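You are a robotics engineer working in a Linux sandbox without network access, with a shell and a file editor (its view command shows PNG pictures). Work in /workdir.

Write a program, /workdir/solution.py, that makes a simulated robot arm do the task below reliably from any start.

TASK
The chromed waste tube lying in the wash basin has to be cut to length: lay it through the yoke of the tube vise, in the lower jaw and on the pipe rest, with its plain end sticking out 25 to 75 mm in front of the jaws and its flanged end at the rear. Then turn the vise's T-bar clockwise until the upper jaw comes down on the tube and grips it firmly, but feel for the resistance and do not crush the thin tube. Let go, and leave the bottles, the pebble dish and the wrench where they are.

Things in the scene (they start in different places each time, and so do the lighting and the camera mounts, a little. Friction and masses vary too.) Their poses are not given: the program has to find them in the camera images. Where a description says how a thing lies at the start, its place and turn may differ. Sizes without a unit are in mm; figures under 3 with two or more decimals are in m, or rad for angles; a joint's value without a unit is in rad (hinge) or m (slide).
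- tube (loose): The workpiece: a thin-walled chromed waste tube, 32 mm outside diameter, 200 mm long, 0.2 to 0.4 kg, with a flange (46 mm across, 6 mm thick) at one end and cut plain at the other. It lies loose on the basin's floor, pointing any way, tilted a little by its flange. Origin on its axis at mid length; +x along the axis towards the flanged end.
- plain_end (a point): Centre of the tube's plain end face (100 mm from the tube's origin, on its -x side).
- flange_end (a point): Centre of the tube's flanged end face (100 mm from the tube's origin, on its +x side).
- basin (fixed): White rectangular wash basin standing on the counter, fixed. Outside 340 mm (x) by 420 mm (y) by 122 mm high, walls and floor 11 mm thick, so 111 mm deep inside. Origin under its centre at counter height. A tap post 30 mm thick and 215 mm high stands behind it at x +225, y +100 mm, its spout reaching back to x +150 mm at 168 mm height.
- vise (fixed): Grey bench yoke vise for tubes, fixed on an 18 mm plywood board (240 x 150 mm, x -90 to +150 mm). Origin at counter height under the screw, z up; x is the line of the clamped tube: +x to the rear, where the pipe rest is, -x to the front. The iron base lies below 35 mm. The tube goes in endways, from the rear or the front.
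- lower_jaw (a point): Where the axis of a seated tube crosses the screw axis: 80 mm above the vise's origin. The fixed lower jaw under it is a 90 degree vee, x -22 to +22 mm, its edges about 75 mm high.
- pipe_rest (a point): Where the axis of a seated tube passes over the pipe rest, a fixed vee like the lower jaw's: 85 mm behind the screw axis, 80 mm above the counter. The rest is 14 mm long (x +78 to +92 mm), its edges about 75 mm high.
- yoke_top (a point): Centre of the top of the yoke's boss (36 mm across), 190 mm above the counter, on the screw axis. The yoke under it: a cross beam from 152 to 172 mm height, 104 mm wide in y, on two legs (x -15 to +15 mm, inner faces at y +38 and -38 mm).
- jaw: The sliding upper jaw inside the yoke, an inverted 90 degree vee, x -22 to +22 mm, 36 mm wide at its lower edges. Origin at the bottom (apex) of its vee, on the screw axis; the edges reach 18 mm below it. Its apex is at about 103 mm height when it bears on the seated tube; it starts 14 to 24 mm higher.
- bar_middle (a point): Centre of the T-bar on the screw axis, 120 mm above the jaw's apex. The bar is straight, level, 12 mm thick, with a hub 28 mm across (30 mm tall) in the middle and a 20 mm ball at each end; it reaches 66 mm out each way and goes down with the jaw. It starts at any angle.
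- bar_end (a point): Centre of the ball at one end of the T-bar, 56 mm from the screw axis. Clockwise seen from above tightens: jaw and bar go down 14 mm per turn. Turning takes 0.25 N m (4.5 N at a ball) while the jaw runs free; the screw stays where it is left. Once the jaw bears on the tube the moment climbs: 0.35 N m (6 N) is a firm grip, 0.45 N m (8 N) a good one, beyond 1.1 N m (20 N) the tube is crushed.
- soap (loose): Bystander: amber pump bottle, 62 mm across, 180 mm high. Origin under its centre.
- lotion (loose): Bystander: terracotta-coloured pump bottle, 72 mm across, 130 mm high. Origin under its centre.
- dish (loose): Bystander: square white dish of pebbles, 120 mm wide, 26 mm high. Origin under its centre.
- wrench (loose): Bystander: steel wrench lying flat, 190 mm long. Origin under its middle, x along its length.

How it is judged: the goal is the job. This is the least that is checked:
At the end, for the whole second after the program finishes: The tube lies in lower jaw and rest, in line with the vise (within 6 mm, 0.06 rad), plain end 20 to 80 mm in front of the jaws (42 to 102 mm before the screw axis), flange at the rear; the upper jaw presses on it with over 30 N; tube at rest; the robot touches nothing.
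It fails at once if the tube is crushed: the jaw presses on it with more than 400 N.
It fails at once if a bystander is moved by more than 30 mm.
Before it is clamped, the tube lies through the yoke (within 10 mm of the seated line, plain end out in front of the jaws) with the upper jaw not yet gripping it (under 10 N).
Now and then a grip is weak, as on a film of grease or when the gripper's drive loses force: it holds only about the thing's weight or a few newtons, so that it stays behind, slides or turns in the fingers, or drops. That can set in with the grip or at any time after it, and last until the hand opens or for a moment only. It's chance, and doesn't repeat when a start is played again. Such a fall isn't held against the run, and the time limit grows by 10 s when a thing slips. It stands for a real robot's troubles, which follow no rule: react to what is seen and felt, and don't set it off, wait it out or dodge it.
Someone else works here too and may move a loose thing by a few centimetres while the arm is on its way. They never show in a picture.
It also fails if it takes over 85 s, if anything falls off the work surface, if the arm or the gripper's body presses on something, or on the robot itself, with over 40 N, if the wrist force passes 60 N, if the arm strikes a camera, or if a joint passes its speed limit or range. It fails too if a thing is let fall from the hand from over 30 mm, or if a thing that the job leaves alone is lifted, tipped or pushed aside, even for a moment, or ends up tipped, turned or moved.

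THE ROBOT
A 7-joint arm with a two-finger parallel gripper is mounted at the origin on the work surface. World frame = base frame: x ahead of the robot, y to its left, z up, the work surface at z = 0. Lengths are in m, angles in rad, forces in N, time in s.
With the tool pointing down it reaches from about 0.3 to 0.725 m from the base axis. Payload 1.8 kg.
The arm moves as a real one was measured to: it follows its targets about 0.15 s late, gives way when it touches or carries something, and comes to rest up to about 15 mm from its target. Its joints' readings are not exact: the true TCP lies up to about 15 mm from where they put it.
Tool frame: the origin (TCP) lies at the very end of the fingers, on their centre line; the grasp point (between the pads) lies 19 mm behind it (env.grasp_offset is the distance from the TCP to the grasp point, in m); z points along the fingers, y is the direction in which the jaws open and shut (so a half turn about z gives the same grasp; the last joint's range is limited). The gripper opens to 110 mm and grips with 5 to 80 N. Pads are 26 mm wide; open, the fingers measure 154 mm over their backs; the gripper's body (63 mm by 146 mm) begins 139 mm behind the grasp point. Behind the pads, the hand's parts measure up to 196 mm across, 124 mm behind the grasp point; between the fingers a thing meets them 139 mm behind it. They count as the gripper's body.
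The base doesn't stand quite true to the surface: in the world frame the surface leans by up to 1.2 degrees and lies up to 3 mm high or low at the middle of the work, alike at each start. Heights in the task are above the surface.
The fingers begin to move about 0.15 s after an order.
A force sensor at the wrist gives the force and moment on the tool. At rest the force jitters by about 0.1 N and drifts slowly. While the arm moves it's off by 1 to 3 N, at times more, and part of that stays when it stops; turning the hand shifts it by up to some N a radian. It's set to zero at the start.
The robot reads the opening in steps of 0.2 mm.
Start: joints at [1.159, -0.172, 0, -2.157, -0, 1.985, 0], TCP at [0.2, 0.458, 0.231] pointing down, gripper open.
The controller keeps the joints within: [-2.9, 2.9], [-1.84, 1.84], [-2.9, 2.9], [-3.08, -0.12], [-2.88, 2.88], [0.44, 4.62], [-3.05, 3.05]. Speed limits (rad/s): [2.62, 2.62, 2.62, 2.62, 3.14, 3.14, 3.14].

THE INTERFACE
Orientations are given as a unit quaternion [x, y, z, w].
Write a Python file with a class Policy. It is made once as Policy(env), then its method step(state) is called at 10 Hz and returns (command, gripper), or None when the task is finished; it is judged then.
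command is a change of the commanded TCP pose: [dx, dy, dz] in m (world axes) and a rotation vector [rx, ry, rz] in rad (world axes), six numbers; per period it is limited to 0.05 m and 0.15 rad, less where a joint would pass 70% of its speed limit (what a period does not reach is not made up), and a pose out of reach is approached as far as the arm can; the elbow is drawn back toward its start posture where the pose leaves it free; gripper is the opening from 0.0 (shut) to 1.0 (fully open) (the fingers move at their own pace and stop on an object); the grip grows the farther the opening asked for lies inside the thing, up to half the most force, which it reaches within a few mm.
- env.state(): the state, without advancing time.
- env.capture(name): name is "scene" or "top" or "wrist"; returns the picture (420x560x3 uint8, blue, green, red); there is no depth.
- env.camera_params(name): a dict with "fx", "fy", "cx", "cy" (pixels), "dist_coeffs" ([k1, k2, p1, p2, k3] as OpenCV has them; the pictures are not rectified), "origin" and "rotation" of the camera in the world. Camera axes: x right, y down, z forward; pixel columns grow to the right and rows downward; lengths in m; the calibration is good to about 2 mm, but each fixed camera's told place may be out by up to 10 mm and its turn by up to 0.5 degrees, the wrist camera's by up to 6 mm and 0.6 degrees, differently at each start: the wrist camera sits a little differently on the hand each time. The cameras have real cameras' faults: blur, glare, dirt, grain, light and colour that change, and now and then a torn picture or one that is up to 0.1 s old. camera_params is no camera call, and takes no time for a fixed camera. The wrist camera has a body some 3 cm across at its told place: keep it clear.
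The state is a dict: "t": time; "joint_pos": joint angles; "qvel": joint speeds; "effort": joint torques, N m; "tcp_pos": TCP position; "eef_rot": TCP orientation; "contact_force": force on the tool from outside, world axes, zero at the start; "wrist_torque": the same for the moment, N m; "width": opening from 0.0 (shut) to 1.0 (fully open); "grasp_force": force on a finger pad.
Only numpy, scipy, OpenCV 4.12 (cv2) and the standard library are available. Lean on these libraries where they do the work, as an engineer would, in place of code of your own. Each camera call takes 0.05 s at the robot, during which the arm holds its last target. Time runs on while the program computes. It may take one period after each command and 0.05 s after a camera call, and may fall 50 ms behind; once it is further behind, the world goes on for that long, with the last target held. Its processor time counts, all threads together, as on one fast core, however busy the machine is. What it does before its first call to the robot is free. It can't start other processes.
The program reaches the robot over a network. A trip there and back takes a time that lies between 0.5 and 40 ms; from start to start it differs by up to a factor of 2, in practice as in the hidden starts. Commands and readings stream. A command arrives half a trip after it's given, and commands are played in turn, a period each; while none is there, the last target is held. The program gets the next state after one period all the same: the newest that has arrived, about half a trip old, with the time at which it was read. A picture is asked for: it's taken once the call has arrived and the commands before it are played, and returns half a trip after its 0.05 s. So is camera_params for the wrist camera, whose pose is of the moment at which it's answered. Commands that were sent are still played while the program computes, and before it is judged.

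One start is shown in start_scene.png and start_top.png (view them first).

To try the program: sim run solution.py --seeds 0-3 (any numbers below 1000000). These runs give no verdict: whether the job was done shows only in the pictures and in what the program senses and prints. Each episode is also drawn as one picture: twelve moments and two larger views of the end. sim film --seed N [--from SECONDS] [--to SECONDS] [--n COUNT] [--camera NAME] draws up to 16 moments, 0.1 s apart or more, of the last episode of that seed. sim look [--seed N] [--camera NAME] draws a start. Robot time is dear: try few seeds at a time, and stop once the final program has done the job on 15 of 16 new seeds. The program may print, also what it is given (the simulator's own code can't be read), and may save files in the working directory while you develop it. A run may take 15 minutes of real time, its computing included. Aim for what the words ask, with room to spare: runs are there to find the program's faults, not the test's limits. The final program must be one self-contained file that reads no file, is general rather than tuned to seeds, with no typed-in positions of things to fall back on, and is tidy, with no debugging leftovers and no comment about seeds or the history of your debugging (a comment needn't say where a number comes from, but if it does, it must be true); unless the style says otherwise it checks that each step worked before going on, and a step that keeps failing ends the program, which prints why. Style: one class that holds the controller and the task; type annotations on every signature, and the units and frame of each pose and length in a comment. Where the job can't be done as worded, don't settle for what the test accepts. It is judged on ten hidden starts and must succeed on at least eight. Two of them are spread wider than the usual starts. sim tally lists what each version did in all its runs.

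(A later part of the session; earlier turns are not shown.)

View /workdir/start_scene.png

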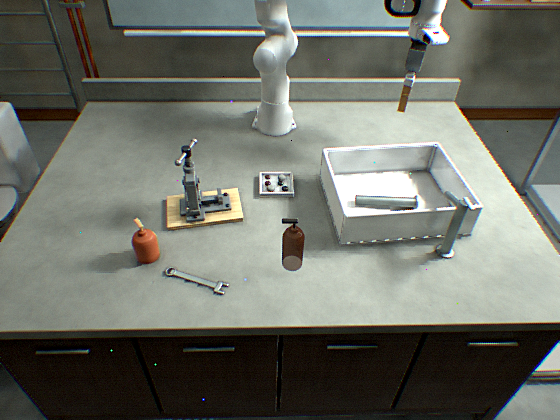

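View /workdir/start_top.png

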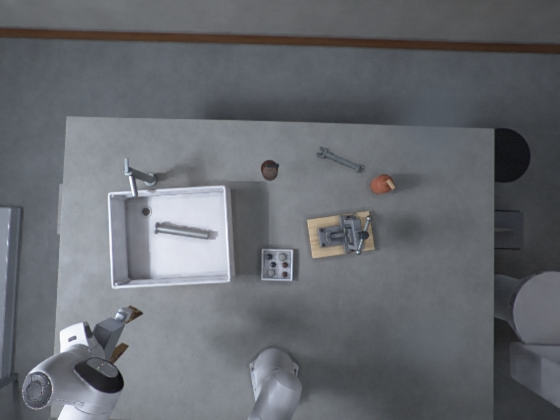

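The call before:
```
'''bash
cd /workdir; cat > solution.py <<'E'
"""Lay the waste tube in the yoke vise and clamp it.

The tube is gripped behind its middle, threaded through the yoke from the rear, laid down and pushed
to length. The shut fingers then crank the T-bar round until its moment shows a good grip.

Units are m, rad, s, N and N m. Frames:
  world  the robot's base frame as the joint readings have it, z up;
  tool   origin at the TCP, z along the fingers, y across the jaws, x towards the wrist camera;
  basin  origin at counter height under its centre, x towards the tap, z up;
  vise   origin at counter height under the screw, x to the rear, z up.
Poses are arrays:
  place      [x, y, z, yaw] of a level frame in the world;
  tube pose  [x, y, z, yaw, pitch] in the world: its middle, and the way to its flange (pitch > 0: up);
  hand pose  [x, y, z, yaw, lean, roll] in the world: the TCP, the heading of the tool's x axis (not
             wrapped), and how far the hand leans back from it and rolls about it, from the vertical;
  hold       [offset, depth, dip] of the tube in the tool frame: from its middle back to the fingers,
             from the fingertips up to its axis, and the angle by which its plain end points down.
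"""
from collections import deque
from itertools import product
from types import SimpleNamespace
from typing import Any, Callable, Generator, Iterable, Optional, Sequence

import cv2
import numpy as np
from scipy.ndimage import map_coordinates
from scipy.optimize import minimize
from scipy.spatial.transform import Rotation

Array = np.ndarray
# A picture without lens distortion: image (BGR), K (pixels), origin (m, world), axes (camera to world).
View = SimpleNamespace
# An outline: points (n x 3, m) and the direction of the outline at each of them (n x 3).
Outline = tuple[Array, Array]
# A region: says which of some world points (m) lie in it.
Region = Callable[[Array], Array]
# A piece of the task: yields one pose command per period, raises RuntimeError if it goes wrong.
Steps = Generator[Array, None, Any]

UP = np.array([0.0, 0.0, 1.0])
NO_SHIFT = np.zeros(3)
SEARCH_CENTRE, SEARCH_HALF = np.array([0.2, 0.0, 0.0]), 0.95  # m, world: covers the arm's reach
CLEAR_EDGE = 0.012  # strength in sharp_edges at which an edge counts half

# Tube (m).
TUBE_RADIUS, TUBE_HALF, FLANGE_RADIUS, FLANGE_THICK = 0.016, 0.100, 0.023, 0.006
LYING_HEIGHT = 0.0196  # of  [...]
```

    points, directions = tube_outline(view.origin, rough[:3], tube_axis(level))
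    ticks = np.arange(-0.035, 0.0351, 0.00125)
    shifts = grid_of(ticks, ticks, [0.0])
    rays = []  # from the camera to likely spots of each end
    for part, x in ((PLAIN_END, -TUBE_HALF), (FLANGE, TUBE_HALF)):
        scores = edge_match(view, edges, (points[part], directions[part]), shifts).mean(-1)
        table = scores.reshape(len(ticks), -1)
        peaks = np.flatnonzero(table == cv2.dilate(table, np.ones((3, 3))))
        likely = peaks[np.argsort(-scores[peaks])[:7 if leaning else 10]]
        rays.append(rough[:3] + x * tube_axis(level) + shifts[likely] - view.origin)

    starts = [level]
    rises = np.arange(-0.12, 0.121, 0.03) if leaning else np.zeros(1)  # m, of the flange over the plain end
    for plain, flange, rise in product(*rays, rises):
        flange = flange * (1 + rise / flange[2])
        span = flange - plain
        scale = 2 * TUBE_HALF / np.linalg.norm(span)  # a tube that looks long is near the camera
        low_end = view.origin[2] + scale * min(plain[2], flange[2]) - TUBE_RADIUS
        if abs(low_end - floor) < 0.035:
            starts.append(np.r_[view.origin + scale * (plain + flange) / 2, np.arctan2(span[1], span[0]),
                                np.arctan2(span[2], np.hypot(span[0], span[1]))])

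    def score(p: Array) -> float:
        return tube_match(view, edges, p if leaning else np.append(p[:4], LYING_PITCH))

    starts.sort(key=score, reverse=True)
    steps = [0.001, 0.001, 0.004, 0.01, 0.05][:5 if leaning else 4]
    best, match = best_of(maximise(score, start[:len(steps)], steps) for start in starts[:2])
    return (best if leaning else np.append(best, LYING_PITCH)), match


def find_tube(view: View, spot: Array, half: float, allowed: Region, leaning: bool) -> tuple[Array, float]:
    """Pose of the tube within `half` m of a spot (m, world) on the floor; `leaning` as in fit_tube."""
    edges = sharp_edges(view)
    fits = []
    for rough in rough_tubes(view, spot + (0.04 if leaning else LYING_HEIGHT) * UP, half, allowed)[:4]:
        fits += [fit_tube(view, edges, rough + (0.0, 0.0, 0.0, turn), spot[2], leaning) for turn in (0.0, np.pi)]
        if best_of(fits)[1] > 0.4:
            break
    return best_of(fits)


def find_held_tube(view: View, hold: Array, reach: float) -> tuple[Array, float]:
    """The hold, with its offset measured within `reach` m, by the tube's ends in a view in the tool frame."""
    middle, axis = held_tube(hold)
    near, side = np.cross(axis, (0.0, 1.0, 0.0)), np.array([0.0, 1.0, 0.0])
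    near *= np.sign(near @ (view.origin - middle))
    rings = [(-TUBE_HALF, TUBE_RADIUS, 1.2), (TUBE_HALF, FLANGE_RADIUS, 0.7),  # m along, m radius, rad in sight
             (TUBE_HALF - FLANGE_THICK, FLANGE_RADIUS, 0.7), (TUBE_HALF - FLANGE_THICK, TUBE_RADIUS, 1.0)]
    outline = join(arc(middle + x * axis, r * near, r * side, np.linspace(-seen, seen, 12)) for x, r, seen in rings)
    trials = grid_of(np.arange(-reach, reach + 1e-6, 0.0005), [-0.001, 0.0, 0.001], [-0.002, 0.0, 0.002])
    matches = edge_match(view, sharp_edges(view), outline, trials @ np.array([-axis, side, near]))
    scores = matches.reshape(len(trials), len(rings), -1).mean(-1) @ (0.35, 0.25, 0.2, 0.2)
    return hold + (trials[scores.argmax(), 0], 0.0, 0.0), scores.max()


def find_seated_tube(view: View, vise: Array) -> tuple[float, float]:
    """How far (m) the plain end of a tube seated in the vise at a place sticks out in front of the jaws."""
    trials = grid_of(np.arange(-0.01, 0.1, 0.001), np.arange(-0.005, 0.0051, 0.001), [-0.006, -0.003, 0.0, 0.003])
    flush = np.r_[to_world(vise, [TUBE_HALF - JAW_HALF, 0.0, SEAT_HEIGHT]), vise[3], 0.0]
    scores = tube_match(view, sharp_edges(view), flush, (trials * (-1, 1, 1)) @ turn_about_z(vise[3]).T)
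    return trials[scores.argmax(), 0], scores.max()


def find_fingers(view: View, opening: float) -> tuple[Array, float]:
    """Shift (m, tool frame) of the fingers at an opening (m) from where a view in the tool frame puts them."""
    y = opening / 2
    outline = join([segment((-PAD_HALF, -y, -0.05), (-PAD_HALF, -y, -0.003), 12),
                    segment((-0.011, -y, 0.0), (0.011, -y, 0.0), 12), segment((0.011, y, 0.0), (-0.011, y, 0.0), 12),
                    segment((-PAD_HALF, y, -0.003), (-PAD_HALF, y, -0.05), 12)])
    orange, shift, match = yellowness(view), np.zeros(3), 0.0
    for blur in (5.0, 1.2):
        slopes = gradient(orange, blur) * blur
        shift, match = maximise(lambda p: np.tanh(edge_steps(view, slopes, outline, p)[0] / 0.25).mean(),
                                shift, np.array([0.0008, 0.0008, 0.0016]) * blur)
    return shift, match


# ---------------------------------------------------------------- controller and task

class Policy:
    """The controller and the task, which runs as a generator of one command per period."""

    PERIOD = 0.1  # s
    GRIP = np.array([0.047, 0.013, 0.105])  # hold aimed for; its dip keeps the wrist camera off the T-bar
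    OPENING = 0.062  # m, clears the flange
    CARRY_HEIGHT = 0.22  # m, of the TCP over the counter: the tube clears rim, spout and bottles
    SAFE_HEIGHT = 0.30  # m, world: the TCP clears everything
    RELEASE_X = 0.116  # m, vise frame: the fingers stand just behind the pipe rest
    STICK_OUT = 0.050  # m in front of the jaws
    CRANK_RADIUS = 0.041  # m from the screw axis, between hub and ball
    TIGHT = 0.52  # N m on the screw
    FORCE_LIMIT = 32.0  # N, at which any step is broken off

    def __init__(self, env: Any) -> None:
        cv2.setNumThreads(1)
        self.env = env
        self.state: dict = {}
        self.task = self._run()
        self.opening = FULL_OPENING  # m, asked of the gripper
        self.pose = np.zeros(6)  # hand pose wanted now
        self.trail: deque = deque(maxlen=3)  # hand poses wanted in the last periods
        self.trim = np.zeros(7)  # rad per joint, added to the target to make up for friction and load
        self.sent = (np.zeros(3), Rotation.identity())  # the arm's target: m and turn, world
        self.force_limit = self.FORCE_LIMIT  # N
        self.camera_shift = np.zeros(3)  # m, tool frame: correction of the wrist camera's told place
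        self.basin = np.zeros(4)  # place
        self.vise = np.zeros(4)  # place
        self.hold: Optional[Array] = None  # None while the hand is empty
        self.laid: Optional[Array] = None  # tube pose at which the tube was put down for a new grip
        self.lost_at: Optional[Array] = None  # m, world: where the tube was when it was last lost

    def step(self, state: dict) -> Optional[tuple[Array, float]]:
        """One period: the change of the commanded pose (m, rad, world) and the opening, or None at the end."""
        self.state = state
        command = next(self.task, None)
        return None if command is None else (command, self.opening / FULL_OPENING)

    # ------------------------------------------------------------ sensing

    @property
    def tcp(self) -> Array:
        """Measured TCP position (m, world)."""
        return np.asarray(self.state["tcp_pos"])

    @property
    def axes(self) -> Array:
        """Measured tool-to-world rotation matrix."""
        return Rotation.from_quat(self.state["eef_rot"]).as_matrix()

    @property
    def force(self) -> Array:
        """Force on the tool (N, world)."""
        return np.asarray(self.state["contact_force"])

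    @property
    def wrench(self) -> Array:
        """Force on the tool (N, world) and its moment about the wrist (N m, world)."""
        return np.r_[self.force, self.state["wrist_torque"]]

    def _look(self, name: str) -> View:
        """A picture from a camera, with the camera's pose in the world."""
        image, told = self.env.capture(name), self.env.camera_params(name)
        K = np.array([[told["fx"], 0, told["cx"]], [0, told["fy"], told["cy"]], [0, 0, 1]])
        view = View(image=cv2.undistort(cv2.medianBlur(image, 3), K, np.asarray(told["dist_coeffs"])), K=K,
                    origin=np.array(told["origin"]), axes=Rotation.from_quat(told["rotation"]).as_matrix())
        if name == "wrist":
            self.state = self.env.state()
            view.origin += self.axes @ self.camera_shift
        return view

    def _in_tool_frame(self, view: View) -> View:
        """A wrist view, with the camera's pose in the tool frame."""
        origin, axes = self.camera
        return View(image=view.image, K=view.K, origin=origin + self.camera_shift, axes=axes)

    def _tube_in_vise(self) -> Array:
        """Middle of the held tube (m, vise frame)."""
        return to_local(self.vise, self.tcp + self.axes @ held_tube(self.hold)[0])

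    def _screw_moment(self, bar: Array, load: Array) -> float:
        """Moment (N m) with which the T-bar at a place resists, from its load (as in wrench) on the tool."""
        wrist = self.tcp - WRIST_TO_TCP * self.axes[:, 2]
        # The sideways force is read from its moment on the long fingers, which is the quieter signal.
        force = np.array([-load[4], load[3], 0.0]) / (wrist[2] - self.tcp[2] - 0.016)
        return np.cross(wrist - bar[:3], force)[2] + load[5]

    # ------------------------------------------------------------ motion

    def _learn_trim(self, pose: Array, jac: Array) -> None:
        """Update the joints' trim for a step to a hand pose, from what the arm has fallen short so far."""
        due = 0.7 * self.trail[0] + 0.3 * self.trail[1]  # the arm follows 1.7 periods late
        error = np.r_[due[:3] - self.tcp, Rotation.from_matrix(hand_axes(due) @ self.axes.T).as_rotvec()]
        stride = np.r_[pose[:3] - self.pose[:3], Rotation.from_matrix(hand_axes(pose) @ hand_axes(self.pose).T).as_rotvec()]
        error, stride = np.array([error, stride]) @ np.linalg.pinv(jac, 0.02).T
        travel = np.abs(self.trail[2] - self.trail[0])
        gain = 0.3 / (1 + np.linalg.norm(travel[:3]) / 0.03 + travel[3] / 0.15)
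        stuck = (np.abs(self.state["qvel"]) < 0.005) & (np.sign(error) * self.trim < DEAD_BAND)
        self.trim += gain * error * (1 + 2 * stuck)
        way = np.sign(stride)
        self.trim += way * np.clip(0.75 * DEAD_BAND - way * self.trim, 0.0, 3 * np.abs(stride))
        self.trim = np.clip(self.trim, -DEAD_BAND - 0.04, DEAD_BAND + 0.04)

    def _command(self, pose: Array, learn: bool = True) -> Steps:
        """Aim at a hand pose for one period, and watch for a knock or a lost tube."""
        jac = jacobian(self.state["joint_pos"], self.tcp)
        if learn:
            self._learn_trim(pose, jac)
        self.pose = pose
        self.trail.append(pose)
        trim = jac @ self.trim
        turn = Rotation.from_rotvec(trim[3:]) * Rotation.from_matrix(hand_axes(pose))
        command = np.r_[pose[:3] + trim[:3] - self.sent[0], (turn * self.sent[1].inv()).as_rotvec()]
        command /= max(1.0, np.linalg.norm(command[:3]) / 0.049, np.linalg.norm(command[3:]) / 0.149)
        self.sent = (self.sent[0] + command[:3], Rotation.from_rotvec(command[3:]) * self.sent[1])
        yield command
        if self.hold is not None and self.state["width"] * FULL_OPENING < 0.02:
            self.lost_at, self.hold = self.tcp + self.axes @ held_tube(self.hold)[0], None
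            raise RuntimeError("the tube has slipped out of the fingers")
        if np.linalg.norm(self.force) > self.force_limit:
            raise RuntimeError(f"the hand met {np.linalg.norm(self.force):.0f} N")

    def _aim_at(self, pose: Array) -> None:
        """Forget the move under way and take a hand pose as the one wanted."""
        self.pose = pose
        self.trail.extend([pose] * 3)

    def _wait(self, seconds: float) -> Steps:
        """Hold the arm's target as it is."""
        for _ in range(round(seconds / self.PERIOD)):
            yield from self._command(self.pose, learn=False)

    def _settle(self, tolerance: float, patience: float = 1.2) -> Steps:
        """Hold until the TCP is still and within a tolerance (m) of its pose, for `patience` s at most."""
        for _ in range(round(patience / self.PERIOD)):
            before = self.tcp
            yield from self._command(self.pose)
            if np.linalg.norm(self.tcp - self.pose[:3]) < tolerance and np.linalg.norm(self.tcp - before) < 0.001:
                return

    def _move(self, *poses: Array, speed: float = 0.28, stop: Optional[Callable[[], bool]] = None) -> Steps:
        """Move smoothly by way of hand poses at a speed in m/s; returns whether `stop` cut it short."""
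        knots = np.array([self.pose, *poses])
        legs = np.diff(knots, axis=0)
        seconds = np.maximum(np.linalg.norm(legs[:, :3], axis=1) / speed,
                             np.abs(legs[:, 3:] / (1.35, 0.6, 0.6)).max(axis=1))  # rad/s
        times = np.r_[0.0, np.cumsum(seconds + 1e-6)]
        ramp = np.hanning(7 if speed > 0.1 else 4)[1:-1]
        ticks = np.arange(2 - len(ramp), np.ceil(times[-1] / self.PERIOD) + len(ramp)) * self.PERIOD
        path = np.column_stack([np.convolve(np.interp(ticks, times, column), ramp / ramp.sum(), "valid")
                                for column in knots.T])
        for pose in path:
            yield from self._command(pose)
            if stop is not None and stop():
                return True
        return False

    def _feel(self, pose: Array, speed: float, limit: float) -> Steps:
        """Move straight to a hand pose at a speed in m/s, but stop at `limit` N; returns whether it did."""
        direction = pose[:3] - self.pose[:3]
        direction /= np.linalg.norm(direction) + 1e-9
        free = self.force
        touched = yield from self._move(pose, speed=speed, stop=lambda: (free - self.force) @ direction > limit)
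        if touched:
            self._aim_at(self._shifted(direction * ((self.tcp - self.pose[:3]) @ direction)))
        return touched

    def _set_opening(self, opening: float) -> Steps:
        """Ask for an opening (m) and wait until the fingers have stopped."""
        self.opening = opening
        yield from self._wait(0.3)
        for _ in range(20):
            before = self.state["width"]
            yield from self._wait(self.PERIOD)
            if abs(self.state["width"] - before) * FULL_OPENING < 0.0005:
                return

    def _shifted(self, shift: Array) -> Array:
        """The hand pose wanted now, moved by a shift (m, world)."""
        return self.pose + np.r_[shift, 0.0, 0.0, 0.0]

    def _raised(self, height: float) -> Array:
        """The hand pose wanted now, raised to at least a height (m, world)."""
        return self._shifted(max(0.0, height - self.pose[2]) * UP)

    @staticmethod
    def _hand_pose(position: Array, yaw: float, lean: float = 0.0, roll: float = 0.0) -> Array:
        """Hand pose at a position (m, world), with the yaw (rad) kept within the last joint's range."""
        bearing = np.arctan2(position[1], position[0])
        return np.r_[position, bearing + np.clip(wrap(yaw - bearing), -2.96, 2.96), lean, roll]

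    def _hand_at_vise(self, x: float, z: float) -> Array:
        """Upright hand pose facing the vise's front, with the TCP at (x, 0, z) m in the vise frame."""
        return self._hand_pose(to_world(self.vise, [x, 0.0, z]), self.vise[3] + np.pi)

    def _tube_at_vise(self, x: float, y: float, z: float) -> Array:
        """Hand pose that holds the tube level and in line with the vise, its middle at (x, y, z) m in that frame."""
        pose = self._hand_pose(to_world(self.vise, [x, y, z]), self.vise[3] + np.pi, self.hold[2])
        pose[:3] -= hand_axes(pose) @ held_tube(self.hold)[0]
        return pose

    def _grip_pose(self, tube: Array) -> Array:
        """Hand pose for gripping the tube at a tube pose, leant or rolled as far as things around it ask."""
        points = obstacles(self.basin, self.vise)
        options = []
        for extra, roll in product((0.0, 0.12, 0.24), (0.0, -0.12, 0.12, -0.24, 0.24, -0.36, 0.36)):
            lean = np.clip(self.GRIP[2] - tube[4] + extra, -0.3, 0.6)
            pose = self._hand_pose(tube[:3] + self.GRIP[0] * tube_axis(tube), tube[3] + np.pi, lean, roll)
            pose[:3] += self.GRIP[1] * hand_axes(pose)[:, 2]
            options.append((pose, min(clearance(pose, self.OPENING, points), 0.018) - 0.015 * (extra + abs(roll))))
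        return best_of(options)[0]

    @staticmethod
    def _drawn_back(pose: Array, distance: float) -> Array:
        """A hand pose drawn back along the fingers by a distance in m."""
        return pose - np.r_[distance * hand_axes(pose)[:, 2], 0.0, 0.0, 0.0]

    # ------------------------------------------------------------ task

    def _run(self) -> Steps:
        """The whole job."""
        self._aim_at(np.r_[self.tcp, np.arctan2(self.axes[1, 0], self.axes[0, 0]), 0.0, 0.0])
        self.sent = (self.tcp, Rotation.from_matrix(self.axes))
        for job, tries in ((self._survey, 4), (self._load_vise, 5), (self._clamp, 3)):
            for _ in range(tries):
                try:
                    yield from job()
                    break
                except RuntimeError as trouble:
                    print(f"{self.state['t']:.1f} s: {trouble}")
                    yield from self._recover()
            else:
                print(f"Giving up: {job.__name__.strip('_')} went wrong {tries} times, for the reasons above.")
                return

    def _survey(self) -> Steps:
        """Find basin and vise in the fixed cameras, and set the wrist camera's place by the fingertips."""
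        views = [self._look("top"), self._look("scene")]
        self.basin, basin_match = find_basin(views)
        self.vise, vise_match = find_vise(views)
        self.camera_shift = np.zeros(3)
        view = self._look("wrist")
        self.camera = ((view.origin - self.tcp) @ self.axes, self.axes.T @ view.axes)
        shift, finger_match = find_fingers(self._in_tool_frame(view), self.state["width"] * FULL_OPENING)
        self.camera_shift = -shift
        yield from self._wait(self.PERIOD)
        if basin_match < 0.25 or vise_match < 0.12:
            raise RuntimeError("the basin or the vise is not to be seen")
        if finger_match < 0.06 or np.abs(shift).max() > 0.012:
            raise RuntimeError("the wrist camera does not show the fingertips")

    def _load_vise(self) -> Steps:
        """Fetch the tube and leave it in the vise, sticking out as asked."""
        tube, self.laid = self.laid, None
        if tube is None:
            tube = yield from self._search()
        yield from self._pick(tube)
        yield from self._carry()
        flange = yield from self._thread()
        yield from self._push(flange)

    def _floor_under(self, point: Array) -> Array:
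        """The spot (m, world) on the basin's floor or the counter under a world point."""
        return np.append(point[:2], BASIN_WALL if inside_basin(self.basin, 0.0)(point) else 0.0)

    def _search(self) -> Steps:
        """Look down on the basin, and on where the tube was lost; returns the tube pose."""
        in_basin = inside_basin(self.basin, 0.01)
        spots = [(self._floor_under(self.basin[:3]), in_basin)]
        if self.lost_at is not None:
            near_basin = inside_basin(self.basin, -0.03)
            outside = (self.lost_at * (1, 1, 0), lambda points: within_reach(points) & ~near_basin(points))
            spots.insert(int(near_basin(self.lost_at)), outside)
        fits = []
        for aside in (0.0, 0.06):  # a second round from another side gets past glare and dirt
            for spot, allowed in spots:
                yaw = np.arctan2(spot[1], spot[0]) if self.lost_at is None else self.pose[3]
                above = self._hand_pose(spot - 0.075 * heading(yaw) + aside * heading(yaw + np.pi / 2), yaw)
                above[2] = 0.26 if self.lost_at is None else self.SAFE_HEIGHT
                yield from self._move(above)
                yield from self._settle(0.02)
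                fits.append(find_tube(self._look("wrist"), spot, 0.2, allowed, self.lost_at is not None))
                if fits[-1][1] > 0.3 + 0.06 * (self.lost_at is not None):
                    return fits[-1][0]
        tube, match = best_of(fits)
        if match < 0.22:
            raise RuntimeError("the tube is not to be seen")
        return tube

    def _pick(self, tube: Array) -> Steps:
        """Take a close look at the tube near a tube pose, and grip it."""
        self.opening = self.OPENING
        for _ in range(3):
            grip = self._grip_pose(tube)
            high = self._drawn_back(grip, 0.14)
            route = [self._drawn_back(grip, 0.07)]
            if np.linalg.norm(grip[:2] - self.pose[:2]) > 0.06 or abs(grip[3] - self.pose[3]) > 0.3:
                level = self.pose[2] if not inside_basin(self.basin, 0.0)(grip[:3]) else min(self.pose[2], 0.25)
                route = [self._raised(high[2]), np.r_[high[:2], max(level, high[2]), high[3:]], high] + route
            yield from self._move(*route)
            yield from self._settle(0.006)
            tube, match = find_tube(self._look("wrist"), self._floor_under(tube[:3]), 0.07, around(tube, 0.08),
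                                    self.lost_at is not None)
            if match < 0.27:
                raise RuntimeError("the tube is not where it seemed to be")
            seen_from, grip = grip, self._grip_pose(tube)
            if np.linalg.norm(grip[:2] - seen_from[:2]) < 0.025 and abs(grip[3] - seen_from[3]) < 0.2:
                break
        else:
            raise RuntimeError("the tube is somewhere else at each look")
        if clearance(grip, self.OPENING, obstacles(self.basin, self.vise)) < -0.005:
            raise RuntimeError("there is no room for the hand where the tube lies")

        yield from self._move(self._drawn_back(grip, 0.048), speed=0.09)
        if (yield from self._feel(grip, 0.06, 6.0)):
            if np.linalg.norm(self.tcp - grip[:3]) > 0.01:
                raise RuntimeError("the fingers were stopped on their way down to the tube")
            yield from self._move(self._drawn_back(self.pose, 0.004), speed=0.05)
        else:
            yield from self._settle(0.002, 0.8)
        yield from self._set_opening(0.0)
        if not 0.024 < self.state["width"] * FULL_OPENING < 0.035 or self.state["grasp_force"] < 15:
            raise RuntimeError("the fingers did not close firmly on the tube")
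        depth = (self.tcp - tube[:3] - self.GRIP[0] * tube_axis(tube)) @ self.axes[:, 2]
        dip = np.arcsin(-tube_axis(tube) @ self.axes[:, 2])
        hold, match = find_held_tube(self._in_tool_frame(self._look("wrist")), np.array([self.GRIP[0], depth, dip]), 0.03)
        if match < 0.15 or not 0.035 < hold[0] < 0.07:
            raise RuntimeError("the tube does not lie in the fingers as it should")
        self.hold = hold

    def _check_hold(self, view: Optional[View] = None) -> None:
        """Make sure, in a wrist view or a new one, that the tube has neither slid nor turned in the fingers."""
        for _ in range(2):
            hold, match = find_held_tube(self._in_tool_frame(view or self._look("wrist")), self.hold, 0.015)
            if match > 0.13 and abs(hold[0] - self.hold[0]) < 0.005:
                return
            view = None
        raise RuntimeError("the tube has moved in the fingers")

    def _sight_vise(self, reach: float) -> View:
        """Refine the vise's place with the wrist camera, by `reach` m at most; returns the view."""
        for _ in range(3):
            view = self._look("wrist")
            place, match = fit_board(view, self.vise, reach)
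            if match > 0.1 and abs(place[2]) < 0.035 and abs(place[3] - self.vise[3]) < 0.15:
                self.vise = place
                return view
        raise RuntimeError("the wrist camera does not show the vise's board")

    def _carry(self) -> Steps:
        """Bring the tube in line behind the yoke, just above the pipe rest."""
        lifted = self._drawn_back(self.pose, 0.12)
        yield from self._move(lifted, np.r_[lifted[:2], self.CARRY_HEIGHT, lifted[3], self.hold[2], 0.0])
        self._check_hold()
        if not -0.05 < self.hold[2] < 0.4:
            raise RuntimeError("the tube lies too steeply in the fingers")
        yield from self._move(self._tube_at_vise(0.21, 0.0, self.CARRY_HEIGHT))
        yield from self._settle(0.01)
        self._check_hold(self._sight_vise(0.035))
        yield from self._move(self._tube_at_vise(0.15, 0.0, 0.165), self._tube_at_vise(0.143, 0.0, 0.097), speed=0.16)
        yield from self._settle(0.003, 0.8)
        self._check_hold(self._sight_vise(0.01))

    def _thread(self) -> Steps:
        """Pass the tube through the yoke and lay it down; returns where its flanged end is (m, vise x)."""
        touched = yield from self._feel(self._tube_at_vise(0.138, 0.0, SEAT_HEIGHT - 0.014), 0.02, 1.8)
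        seat = self._tube_in_vise()[2]
        if not touched or seat > SEAT_HEIGHT + 0.011:
            raise RuntimeError("the tube does not meet the pipe rest where it should")
        x = self.RELEASE_X - self.hold[0]
        for y, z in ((0.0, 0.010), (0.0, 0.014), (0.004, 0.010), (-0.004, 0.010), (0.0, 0.006)):
            yield from self._move(self._tube_at_vise(0.133, y, seat + z), speed=0.05)
            yield from self._settle(0.002, 0.8)
            blocked = yield from self._feel(self._tube_at_vise(x, y, seat + z), 0.05, 6.0)
            if not blocked or self._tube_in_vise()[0] < x + 0.008:
                break
            yield from self._move(self._tube_at_vise(0.133, y, seat + z), speed=0.05)
            self._check_hold()
        else:
            raise RuntimeError("the tube will not go through the yoke")
        yield from self._feel(self._tube_at_vise(x, 0.0, seat - 0.004), 0.02, 2.5)
        hold, match = find_held_tube(self._in_tool_frame(self._look("wrist")), self.hold, 0.03)
        if match > 0.2:
            self.hold = hold
        middle = self._tube_in_vise()[0]
        if middle > REST_MIDDLE:
            raise RuntimeError("the tube has stayed behind and would tip off the pipe rest")
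        self.lost_at, self.hold = to_world(self.vise, [0.18, 0.0, 0.0]), None
        yield from self._set_opening(self.OPENING)
        return middle + TUBE_HALF

    def _push(self, flange: float) -> Steps:
        """Push the lying tube to length by its flanged end, now at `flange` m in vise x, and check by sight."""
        low, end = SEAT_HEIGHT - 0.012, 2 * TUBE_HALF - JAW_HALF - self.STICK_OUT + PAD_HALF
        for _ in range(3):
            behind = max(flange + PAD_HALF, end) + 0.016
            if self.pose[2] > self.CARRY_HEIGHT:
                yield from self._move(self._hand_at_vise(behind, self.SAFE_HEIGHT), self._hand_at_vise(behind, 0.13))
            yield from self._feel(self._hand_at_vise(behind, low), 0.1, 10.0)
            yield from self._set_opening(0.0)
            if not (yield from self._feel(self._hand_at_vise(end, low), 0.05, 10.0)):
                yield from self._settle(0.003, 0.5)
            yield from self._move(self._hand_at_vise(end + 0.02, low + 0.005), speed=0.1)
            yield from self._move(self._hand_at_vise(end + 0.01, 0.28), self._hand_at_vise(0.09, self.SAFE_HEIGHT))
            yield from self._settle(0.01)
            stick_out, match = find_seated_tube(self._sight_vise(0.01), self.vise)
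            if match > 0.15 and abs(stick_out - self.STICK_OUT) < 0.017:
                print(f"{self.state['t']:.1f} s: the tube lies in the vise, {stick_out * 1e3:.0f} mm out")
                return
            if match > 0.15 and stick_out < self.STICK_OUT:
                flange = 2 * TUBE_HALF - JAW_HALF - stick_out
        raise RuntimeError("the tube is not seen to lie in the vise as asked")

    def _sight_bar(self, height: float) -> Steps:
        """Look down on the T-bar, expected at about a height (m, vise frame); returns its place."""
        for x in (0.09, 0.06, 0.12):
            above = self._hand_at_vise(x, self.SAFE_HEIGHT)
            if np.linalg.norm(above[:3] - self.pose[:3]) > 0.01:
                yield from self._move(self._raised(0.28), above, speed=0.18)
                yield from self._settle(0.01)
            view = self._look("wrist")
            bar, match = best_of(find_bar(view, self.vise[:3] + z * UP) for z in [height])
            if match > 0.28:
                return bar
        raise RuntimeError("the T-bar is not to be seen")

    def _clamp(self) -> Steps:
        """Crank the T-bar clockwise with the shut fingers until the jaw grips the tube."""
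        self.opening = 0.0
        bar = yield from self._sight_bar(BAR_OPEN)
        gap = bar[2] - self.vise[2] - BAR_CLAMPED  # m
        start = bar[3] + 1.3
        start += np.pi * np.round(wrap(self.vise[3] - start) / np.pi)

        def crank(turned: float, lift: float = 0.0) -> Array:
            """Hand pose after a turn in rad, with the fingertips just under the sinking bar, plus a lift in m."""
            sunk = np.clip(SCREW_LEAD * (turned - 1.0), 0.0, max(gap, 0.0) + 0.002)
            tip = bar[:3] + self.CRANK_RADIUS * heading(start - turned) + (lift - 0.016 - sunk) * UP
            return np.r_[tip, self.pose[3:]]

        yield from self._move(crank(0.0, 0.05), speed=0.15)
        yield from self._settle(0.005, 0.5)
        if (yield from self._feel(crank(0.0), 0.08, 8.0)):
            raise RuntimeError("the fingers were stopped on their way down beside the T-bar")
        yield from self._settle(0.004, 0.6)
        free = self.wrench
        turned, moment = 0.0, 0.0
        while moment < self.TIGHT:
            if turned > gap / SCREW_LEAD + 5.0:
                raise RuntimeError("the T-bar turns on without resistance")
            turned += 0.15 if SCREW_LEAD * turned < gap - 0.001 else 0.06  # slowly where the jaw may bear
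            yield from self._command(crank(turned))
            if self._screw_moment(bar, self.wrench - free) > self.TIGHT:
                yield from self._wait(0.3)
                moment = self._screw_moment(bar, self.wrench - free)
        yield from self._move(crank(turned - 0.4), crank(turned - 0.8), speed=0.09)
        bar = yield from self._sight_bar(BAR_CLAMPED)
        height = bar[2] - self.vise[2]
        if abs(height - BAR_CLAMPED) > 0.008:
            raise RuntimeError(f"the T-bar resists at {height * 1e3:.0f} mm, where the jaw is not on the tube")
        print(f"{self.state['t']:.1f} s: clamped with {moment:.2f} N m, T-bar at {height * 1e3:.0f} mm")

    # ------------------------------------------------------------ recovery

    def _recover(self) -> Steps:
        """Stop pressing, put the tube down if it is still in the hand, and get the hand clear."""
        self._aim_at(np.r_[self.tcp, self.pose[3:]])
        self.trim[:] = 0.0
        self.force_limit = np.inf
        try:
            yield from self._wait(0.3)
            if self.hold is not None:
                yield from self._put_down()
                return
        except RuntimeError as trouble:
            print(f"{self.state['t']:.1f} s: {trouble}")
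            self._aim_at(np.r_[self.tcp, self.pose[3:]])
        finally:
            self.force_limit = self.FORCE_LIMIT
        self.force_limit = np.inf
        if self.pose[2] < 0.15:
            yield from self._set_opening(self.OPENING)
            yield from self._move(self._drawn_back(self.pose, 0.1))
        yield from self._move(self._raised(self.SAFE_HEIGHT) * (1, 1, 1, 1, 0, 0))
        self.force_limit = self.FORCE_LIMIT

    def _put_down(self) -> Steps:
        """Lay the tube flat in the middle of the basin, however it hangs in the fingers, and let go."""
        yaw, arm = self.pose[3], TUBE_HALF + self.hold[0]  # m from the fingers to the plain end
        middle = self._floor_under(self.basin[:3]) + LYING_HEIGHT * UP
        flat = self._hand_pose(middle - self.hold[0] * heading(yaw) - 0.004 * UP, yaw, self.GRIP[2] - LYING_PITCH)
        route = []
        if not inside_basin(self.basin, 0.0)(self.tcp):
            x, y, z = self._tube_in_vise()
            if x < 0.2 and z < 0.19 and abs(y) < 0.03:  # back out of the yoke and from under the T-bar
                z = max(z, SEAT_HEIGHT + 0.008)
                yield from self._move(self._tube_at_vise(max(x, 0.14), 0.0, z), speed=0.06)
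                route = [self._tube_at_vise(0.15, 0.0, 0.17), self._tube_at_vise(0.21, 0.0, 0.2)]
            route.append(np.r_[(route or [self.pose])[-1][:2], self.SAFE_HEIGHT, self.pose[3:]])
            route.append(np.r_[flat[:2], self.SAFE_HEIGHT, flat[3:]])
        yield from self._move(*route, np.r_[flat[:2], flat[2] + arm + 0.02, flat[3:]])
        yield from self._settle(0.01, 0.4)
        if (yield from self._feel(flat, 0.08, 3.0)):
            # The plain end is down: swing the hand down about it.
            hang = np.arcsin(np.clip((self.tcp[2] - flat[2]) / arm, 0.0, 1.0))
            pivot = flat + np.r_[arm * np.cos(hang) * heading(yaw), 0.0, 0.0, 0.0]
            for angle in np.linspace(hang, 0.0, 4)[1:]:
                shift = arm * (np.sin(angle) * UP - np.cos(angle) * heading(yaw))
                if (yield from self._feel(pivot + np.r_[shift, 0.0, 0.0, 0.0], 0.08, 15.0)):
                    break
        middle[:2] = (self.tcp + self.hold[0] * heading(yaw))[:2]
        self.laid, self.hold = np.r_[middle, yaw + np.pi, LYING_PITCH], None
        yield from self._set_opening(self.OPENING)
        yield from self._move(self._drawn_back(self.pose, 0.05), speed=0.15)
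E
cat > dev/wrap.py <<'E'

import pickle,os,time,traceback
np.set_printoptions(precision=4,suppress=True,linewidth=200)
_P=Policy; _CUR=[None]
def _spy(name,fmt=None):
    f=globals()[name]
    def g(*a,**k):
        r=f(*a,**k); _CUR[0].dbg(name,r[0],r[1]); _CUR[0].CALLS.append((name,a if name not in('find_tube',) else (a[0],a[1],a[2],a[4]),r,_CUR[0].state['t'])); return r
    globals()[name]=g
for _n in 'find_basin find_vise fit_board find_bar find_tube find_held_tube find_seated_tube find_fingers'.split(): _spy(_n)
class Policy(_P):
    def __init__(s,env):
        super().__init__(env); s.LOG=[]; s.V=[]; s.TXT=[]; s.CALLS=[]; s.M=[]; _CUR[0]=s
    def dbg(s,*a):
        t=' '.join(('%.3f'%x if isinstance(x,(float,np.floating)) else str(x)) for x in (s.state['t'],)+a); s.TXT.append(t); print('   #',t)
    def _look(s,n):
        v=super()._look(n); s.V.append((n,v,dict(s.state),None if s.hold is None else s.hold.copy(),s.vise.copy(),s.basin.copy())); return v
    def _feel(s,p,v,l):
        r=yield from super()._feel(p,v,l)
        s.dbg('feel',r,'err',s.tcp-p[:3],s.force.round(1),s._tube_in_vise() if s.hold is not None else ''); return r
    def _screw_moment(s,bar,load):
        m=super()._screw_moment(bar,load); s.M.append((s.state['t'],m,*load,*(s.tcp-bar[:3]),*s.axes[:2,2])); return m
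    def step(s,st):
        try: r=super().step(st)
        except Exception:
            print(traceback.format_exc()); r=None
        s.LOG.append((dict(st),s.pose.copy(),s.trim.copy(),s.opening))
        if r is None or (st['t']>83 and not hasattr(s,'fn')):
            s.fn='/workdir/dev/d/run_%d.pk'%(time.time()*1000); print('   #',s.fn)
            pickle.dump((s.LOG,s.V,s.TXT,s.CALLS,s.M),open(s.fn,'wb'))
        return r
E
sed -i 's/L,V,T=pickle.load(open(f,.rb.))/L,V,T,C,M=pickle.load(open(f,"rb"))/' dev/show.py
cat > dev/go.sh <<'E'
cd /workdir; cat solution.py $2 dev/wrap.py > dev/run.py; sim run dev/run.py --seeds $1
E
mv dev/d/run_* dev/old; bash dev/go.sh 10-13
```

```text
seed 10: ran (74.46 s, 3.18 s of it while the program computed)
  peaks (forces smoothed over 0.04 s; joint_speed as a share of its limit): {'wrist_N': 13.01, 'joint_speed': 0.48}
  printed:
       # 0.000 find_basin [ 0.4885  0.2797  0.     -0.0266] 0.628
       # 0.000 fit_board [ 0.5562 -0.2543  0.      1.3756] 0.447
       # 0.000 fit_board [ 0.5609 -0.2487  0.      1.3715] 0.586
       # 0.000 find_vise [ 0.5609 -0.2487  0.      1.3715] 0.558
       # 0.808 find_fingers [-0.0021 -0.0041  0.0033] 0.211
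       # 3.358 find_tube [ 0.4845  0.3193  0.0422 -1.0234  0.036 ] 0.307
       # 6.875 find_tube [ 0.4863  0.3223  0.0381 -1.0586  0.036 ] 0.414
       # 8.567 feel True err [-0.009  -0.0047 -0.0084] [-2.4 -2.1  8.1] 
    8.6 s: the fingers were stopped on their way down to the tube
       # 13.017 find_tube [ 0.4905  0.319   0.0393 -1.064   0.036 ] 0.415
       # 16.192 find_tube [ 0.4869  0.3216  0.038  -1.0594  0.036 ] 0.449
       # 17.758 feel True err [-0.0089 -0.0044 -0.0083] [-2.8 -1.9  8.8] 
    17.8 s: the fingers were stopped on their way down to the tube
       # 22.208 find_tube [ 0.4905  0.319   0.0387 -1.0645  0.036 ] 0.421
       # 25.367 find_tube [ 0.4868  0.3214  0.0381 -1.0613  0.036 ] 0.447
       # 26.933 feel True err [-0.0089 -0.0044 -0.0084] [-2.4 -1.8  7.5] 
    26.9 s: the fingers were stopped on their way down to the tube
       # 31.383 find_tube [ 0.4904  0.3191  0.039  -1.064   0.036 ] 0.411
       # 34.942 find_tube [ 0.4935  0.3244  0.0439 -1.0568  0.036 ] 0.419
       # 36.517 feel False err [-0.0098 -0.004  -0.0091] [-0.3 -0.5 -0.6] 
       # 37.767 find_held_tube [0.051  0.0181 0.1069] 0.254
       # 38.925 find_held_tube [0.0535 0.0181 0.1069] 0.310
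       # 43.275 fit_board [ 0.5621 -0.2589  0.0147  1.3601] 0.339
       # 43.275 find_held_tube [0.053  0.0181 0.1069] 0.305
       # 45.533 fit_board [ 0.5585 -0.2568  0.0091  1.3541] 0.339
       # 45.533 find_held_tube [0.0525 0.0181 0.1069] 0.304
       # 45.633 feel True err [-0.0079  0.0043  0.0275] [ 3.3  0.1 -0.5] [0.1405 0.0078 0.0935]
    45.6 s: the tube does not meet the pipe rest where it should
       # 51.833 feel True err [-0.0108 -0.0058  0.0011] [ 0.6 -0.3  7.1] [0.5025 0.1927 0.0357]
       # 52.033 feel False err [-0.0093 -0.0053  0.0003] [-0.5 -1.6  8.1] [0.5033 0.1914 0.0356]
       # 52.233 feel False err [-0.0025 -0.0029  0.0007] [ 1.1 -2.   9.1] [0.5069 0.1856 0.035 ]
       # 52.433 feel False err [0.0031 0.0003 0.0011] [ 0.7 -2.1  7.2] [0.511  0.1809 0.0345]
       # 55.483 find_tube [0.4948 0.283  0.0408 1.334  0.036 ] 0.361
       # 57.342 feel False err [-0.0086 -0.0065 -0.0093] [ 1.7 -0.6 -0.8] 
       # 58.592 find_held_tube [0.04   0.0202 0.1165] 0.288
       # 59.750 find_held_tube [0.0395 0.0202 0.1165] 0.517
       # 62.800 fit_board [ 0.5598 -0.2601  0.0143  1.352 ] 0.317
       # 62.800 find_held_tube [0.04   0.0202 0.1165] 0.365
       # 65.058 fit_board [ 0.5588 -0.2566  0.0084  1.354 ] 0.339
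       # 65.058 find_held_tube [0.0395 0.0202 0.1165] 0.340
       # 65.158 feel True err [-0.0111  0.0036  0.0265] [ 2.  -0.4 -1.8] [0.1391 0.0112 0.0924]
    65.2 s: the tube does not meet the pipe rest where it should
       # 71.258 feel True err [-0.011  -0.0065 -0.0042] [ 1.1 -2.1  5.3] [0.5017 0.1929 0.0331]
       # 71.458 feel False err [-0.0091 -0.0056 -0.0038] [ 1.1 -1.4  0.8] [0.5029 0.1913 0.0333]
       # 71.658 feel False err [ 0.001   0.0008 -0.0012] [ 1.5 -0.8 -1.8] [0.5109 0.1833 0.0351]
       # 71.858 feel False err [0.004  0.0025 0.0001] [ 1.2 -0.2 -2.2] [0.5132 0.1808 0.0361]
    Giving up: load_vise went wrong 5 times, for the reasons above.
       # /workdir/dev/d/run_1799215145266.pk
seed 11: ran (77.83 s, 2.85 s of it while the program computed)
  peaks (forces smoothed over 0.04 s; joint_speed as a share of its limit): {'wrist_N': 39.71, 'joint_speed': 0.48}
  printed:
       # 0.000 find_basin [ 0.5032  0.2929  0.     -0.0857] 0.440
       # 0.000 fit_board [ 0.46   -0.2067  0.      1.325 ] 0.164
       # 0.000 fit_board [ 0.4587 -0.2193  0.      1.312 ] 0.670
       # 0.000 find_vise [ 0.4587 -0.2193  0.      1.312 ] 0.319
       # 0.717 find_fingers [-0.0036  0.0022  0.0027] 0.208
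       # 3.667 find_tube [ 0.5305  0.2822  0.0185 -0.0867  0.036 ] 0.370
       # 7.992 find_tube [ 0.5373  0.3157  0.0393 -0.0226  0.036 ] 0.428
       # 10.008 find_tube [ 0.5368  0.3145  0.0386 -0.029   0.036 ] 0.541
       # 11.583 feel True err [-0.0087 -0.0031 -0.0091] [-2.2 -0.5  8.7] 
    11.6 s: the fingers were stopped on their way down to the tube
       # 16.742 find_tube [ 0.54    0.3058  0.0454 -0.0359  0.036 ] 0.415
       # 21.092 find_tube [ 0.5387  0.316   0.0425 -0.0273  0.036 ] 0.542
       # 22.742 feel False err [-0.0088 -0.0036 -0.0107] [ 0.4  0.5 -1.4] 
       # 24.000 find_held_tube [0.038  0.0228 0.119 ] 0.359
       # 25.150 find_held_tube [0.041  0.0228 0.119 ] 0.287
       # 30.508 fit_board [ 0.4719 -0.2073  0.0131  1.278 ] 0.385
       # 30.508 find_held_tube [0.0425 0.0228 0.119 ] 0.250
       # 32.658 fit_board [ 0.4702 -0.2049  0.0086  1.2865] 0.367
       # 32.658 find_held_tube [0.0415 0.0228 0.119 ] 0.370
       # 32.758 feel True err [-0.0083  0.0033  0.027 ] [ 1.   2.4 -0.8] [0.139  0.0088 0.0931]
    32.8 s: the tube does not meet the pipe rest where it should
       # 38.758 feel True err [-0.0098 -0.0067 -0.0047] [1.  1.6 3.3] [0.48  0.115 0.035]
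       # 38.958 feel False err [-0.0089 -0.0062 -0.0046] [-1.1  0.6  5.3] [0.4807 0.1144 0.0351]
       # 39.158 feel False err [-0.0002 -0.0006 -0.0023] [ 0.6  1.8 -1. ] [0.488  0.1079 0.0366]
       # 39.358 feel False err [ 0.0027  0.0011 -0.0012] [-0.3  1.9 -1.1] [0.4904 0.1058 0.0375]
       # 41.617 find_tube [0.5051 0.2951 0.0388 1.2564 0.036 ] 0.477
       # 43.075 feel True err [-0.0069 -0.006  -0.0088] [-3.   0.8  9.1] 
    43.1 s: the fingers were stopped on their way down to the tube
       # 48.125 find_tube [0.5093 0.2871 0.0378 1.2591 0.036 ] 0.440
       # 52.408 find_tube [0.5113 0.2984 0.0436 1.2568 0.036 ] 0.476
       # 53.958 feel False err [-0.0084 -0.0064 -0.0099] [-0.3  1.9 -1.3] 
       # 55.208 find_held_tube [0.05   0.0153 0.1091] 0.285
       # 56.367 find_held_tube [0.051  0.0153 0.1091] 0.306
       # 59.117 fit_board [ 0.4721 -0.2062  0.0141  1.284 ] 0.400
       # 59.117 find_held_tube [0.0515 0.0153 0.1091] 0.269
       # 61.375 fit_board [ 0.4694 -0.2053  0.0088  1.2817] 0.361
       # 61.375 find_held_tube [0.0495 0.0153 0.1091] 0.327
       # 61.475 feel True err [-0.0108  0.0038  0.0264] [1.4 2.6 0.6] [0.1386 0.0109 0.0927]
    61.5 s: the tube does not meet the pipe rest where it should
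       # 65.575 feel True err [-0.0042 -0.006   0.1605] [ 0.9 -0.7  1. ] [0.4815 0.1121 0.1919]
       # 66.775 feel False err [-0.0014 -0.0035  0.0011] [-0.1  1.9 -1.9] [0.5596 0.11   0.1621]
       # 67.875 feel False err [ 0.0021 -0.0189  0.0051] [ -0.4 -10.3   0.1] [0.6009 0.1025 0.1119]
       # 68.975 feel True err [-0.0074 -0.0344  0.0042] [ -3.3 -34.2  10.2] [0.6046 0.1067 0.0393]
       # 72.125 find_tube [0.5459 0.4007 0.0407 1.3253 0.036 ] 0.398
       # 73.925 feel True err [-0.006  -0.008  -0.0104] [-2.5 -0.9 11.8] 
    73.9 s: the fingers were stopped on their way down to the tube
    Giving up: load_vise went wrong 5 times, for the reasons above.
       # /workdir/dev/d/run_1799215146281.pk
seed 12: stopped at 85.00 s: out of time (85.0 s, 3.42 s of it while the program computed)
  peaks (forces smoothed over 0.04 s; joint_speed as a share of its limit): {'wrist_N': 13.71, 'joint_speed': 0.46}
  printed:
       # 0.000 find_basin [ 0.4882  0.3247  0.     -0.0356] 0.602
       # 0.000 fit_board [ 0.4928 -0.2547  0.      1.3816] 0.465
       # 0.000 fit_board [ 0.5062 -0.264   0.      1.3903] 0.624
       # 0.000 find_vise [ 0.5062 -0.264   0.      1.3903] 0.610
       # 0.775 find_fingers [ 0.0028 -0.0009 -0.0042] 0.248
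       # 3.625 find_tube [0.5093 0.3623 0.0364 0.2082 0.036 ] 0.396
       # 8.525 find_tube [0.5118 0.3705 0.0424 0.2122 0.036 ] 0.404
       # 10.000 feel False err [-0.008  -0.006  -0.0112] [ 0.5 -0.4  0.5] 
       # 11.250 find_held_tube [0.0425 0.0248 0.1245] 0.179
       # 12.408 find_held_tube [0.044  0.0248 0.1245] 0.293
       # 16.858 fit_board [ 0.4956 -0.2631  0.0132  1.3563] 0.400
       # 16.858 find_held_tube [0.0435 0.0248 0.1245] 0.315
       # 19.008 fit_board [ 0.4943 -0.2623  0.0081  1.3681] 0.379
       # 19.008 find_held_tube [0.044  0.0248 0.1245] 0.231
       # 19.308 feel True err [-0.0075  0.0054  0.0275] [1.7 1.5 0.6] [0.1418 0.0087 0.0935]
    19.3 s: the tube does not meet the pipe rest where it should
       # 25.708 feel True err [-0.0076 -0.0089 -0.0062] [-0.   0.6  4.8] [0.566  0.1293 0.0356]
       # 25.908 feel False err [-0.0066 -0.0078 -0.006 ] [-0.1  0.5 -1.1] [0.5671 0.1287 0.0358]
       # 26.108 feel False err [0.0027 0.0029 0.0008] [ 3.1  0.4 -2.9] [0.5789 0.1223 0.0414]
       # 26.308 feel False err [0.0049 0.0052 0.0028] [ 0.7  0.4 -2. ] [0.5814 0.1208 0.043 ]
       # 28.667 find_tube [0.4942 0.3315 0.0398 1.335  0.036 ] 0.466
       # 30.142 feel True err [-0.0069 -0.0073 -0.0096] [-2.3  0.1  9.4] 
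    30.1 s: the fingers were stopped on their way down to the tube
       # 35.192 find_tube [0.4968 0.3278 0.0388 1.343  0.036 ] 0.382
       # 39.825 find_tube [0.4955 0.3334 0.0404 1.3347 0.036 ] 0.466
       # 41.408 feel True err [-0.0065 -0.0071 -0.0097] [-0.2  0.4  4.4] 
    41.4 s: the fingers were stopped on their way down to the tube
       # 46.458 find_tube [0.4968 0.3284 0.0392 1.3494 0.036 ] 0.392
       # 51.033 find_tube [0.4989 0.335  0.0431 1.334  0.036 ] 0.429
       # 52.608 feel False err [-0.0071 -0.0067 -0.0101] [ 0.8  0.9 -0.1] 
       # 53.858 find_held_tube [0.0495 0.0194 0.1107] 0.303
       # 55.008 find_held_tube [0.0435 0.0194 0.1107] 0.367
       # 55.067 find_held_tube [0.0435 0.0194 0.1107] 0.311
    55.1 s: the tube has moved in the fingers
       # 58.567 feel True err [-0.0091 -0.0072 -0.0014] [0.6 0.5 5. ] [0.5667 0.1313 0.0355]
       # 58.767 feel False err [-0.008  -0.0067 -0.0013] [-0.9 -1.4  4.7] [0.5674 0.1304 0.0355]
       # 58.967 feel False err [-0.003  -0.0035 -0.0012] [ 0.3 -1.2  5.1] [0.5713 0.1263 0.0349]
       # 59.167 feel False err [ 0.0016  0.0002 -0.0011] [ 1.  -0.7  3. ] [0.5757 0.1226 0.0345]
       # 61.917 find_tube [0.497  0.3315 0.0408 1.3292 0.036 ] 0.482
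       # 63.392 feel False err [-0.0086 -0.0067 -0.0099] [-0.2 -0.5  4. ] 
       # 64.650 find_held_tube [0.0435 0.0182 0.1119] 0.428
       # 65.800 find_held_tube [0.043  0.0182 0.1119] 0.461
       # 67.858 fit_board [ 0.4988 -0.2626  0.0124  1.3692] 0.403
       # 67.858 find_held_tube [0.0435 0.0182 0.1119] 0.287
       # 70.108 fit_board [ 0.4943 -0.2622  0.0068  1.3702] 0.383
       # 70.108 find_held_tube [0.043  0.0182 0.1119] 0.308
       # 70.308 feel True err [-0.0079  0.0075  0.0233] [2.4 1.3 0.2] [0.1438 0.0084 0.0892]
       # 72.908 feel False err [-0.0002  0.0009 -0.001 ] [ 0.6 -0.3 -2. ] [0.0734 0.0006 0.0983]
       # 73.308 feel True err [-0.0057  0.0034  0.007 ] [2.3 0.7 3.7] [0.0747 0.006  0.0923]
       # 73.358 find_held_tube [0.045  0.0182 0.1119] 0.273
       # 74.858 feel False err [-0.0081 -0.0059 -0.0024] [0.4 0.  0.4] 
       # 76.858 feel False err [ 0.0011  0.0023 -0.0004] [ 0.8  0.5 -0.1] 
       # 80.117 fit_board [ 0.4969 -0.2702  0.0139  1.3659] 0.394
       # 80.117 find_seated_tube 0.047 0.345
    80.1 s: the tube lies in the vise, 47 mm out
       # 81.933 find_bar [ 0.4951 -0.2642  0.2526  0.8803] 0.362
       # /workdir/dev/d/run_1799215153259.pk
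       # 84.350 feel False err [-0.0043  0.0021 -0.0091] [ 1.6  0.9 -0.3] 
seed 13: ran (44.47 s, 1.56 s of it while the program computed)
  peaks (forces smoothed over 0.04 s; joint_speed as a share of its limit): {'wrist_N': 14.05, 'joint_speed': 0.46}
  printed:
       # 0.000 find_basin [ 0.5142  0.2946  0.     -0.1128] 0.579
       # 0.000 fit_board [ 0.5932 -0.2298  0.      1.445 ] 0.384
       # 0.000 fit_board [ 0.5813 -0.2327  0.      1.4236] 0.419
       # 0.000 find_vise [ 0.5813 -0.2327  0.      1.4236] 0.503
       # 0.742 find_fingers [ 0.0014  0.0033 -0.0029] 0.236
       # 3.400 find_tube [0.5556 0.3339 0.039  1.8388 0.036 ] 0.423
       # 7.183 find_tube [0.5521 0.3437 0.0447 1.8318 0.036 ] 0.475
       # 8.767 feel False err [-0.0077 -0.0053 -0.0105] [ 2.4  0.4 -0.4] 
       # 10.025 find_held_tube [0.05   0.0192 0.1094] 0.327
       # 11.183 find_held_tube [0.052  0.0192 0.1094] 0.233
       # 14.233 fit_board [ 0.5855 -0.2392  0.0153  1.4129] 0.356
       # 14.233 find_held_tube [0.052  0.0192 0.1094] 0.303
       # 16.492 fit_board [ 0.5835 -0.2348  0.0086  1.4151] 0.383
       # 16.492 find_held_tube [0.0495 0.0192 0.1094] 0.278
       # 17.292 feel True err [-0.003  -0.0011  0.018 ] [3.9 0.5 0.3] [0.1366 0.0024 0.0842]
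       # 19.992 feel False err [ 0.      0.0026 -0.0006] [ 3.6  0.5 -2.1] [0.0685 0.0006 0.0934]
       # 20.392 feel True err [-0.0001  0.0011  0.0087] [ 6.2 -0.6  2.1] [0.067  0.0002 0.0887]
       # 20.450 find_held_tube [0.05   0.0192 0.1094] 0.330
       # 21.950 feel False err [-0.0011 -0.0014  0.0018] [2.1 1.1 1. ] 
       # 23.850 feel False err [-0.0005  0.0009  0.0003] [ 2.3 -0.5 -0.7] 
       # 27.100 fit_board [ 0.5834 -0.2428  0.0138  1.4116] 0.358
       # 27.100 find_seated_tube 0.049 0.399
    27.1 s: the tube lies in the vise, 49 mm out
       # 27.233 find_bar [ 0.5876 -0.2366  0.26    1.0417] 0.420
       # 29.458 feel False err [-0.005   0.0018 -0.0064] [ 3.1  0.4 -1. ] 
       # 42.908 find_bar [ 0.5868 -0.2385  0.2345  2.9841] 0.495
    42.9 s: clamped with 0.56 N m, T-bar at 221 mm
       # /workdir/dev/d/run_1799215122255.pk
seed 10 drawn, picture: /workdir/pics/film_35_10.png
seed 11 drawn, picture: /workdir/pics/film_35_11.png
seed 12 drawn, picture: /workdir/pics/film_35_12.png
seed 13 drawn, picture: /workdir/pics/film_35_13.png
4 run
```

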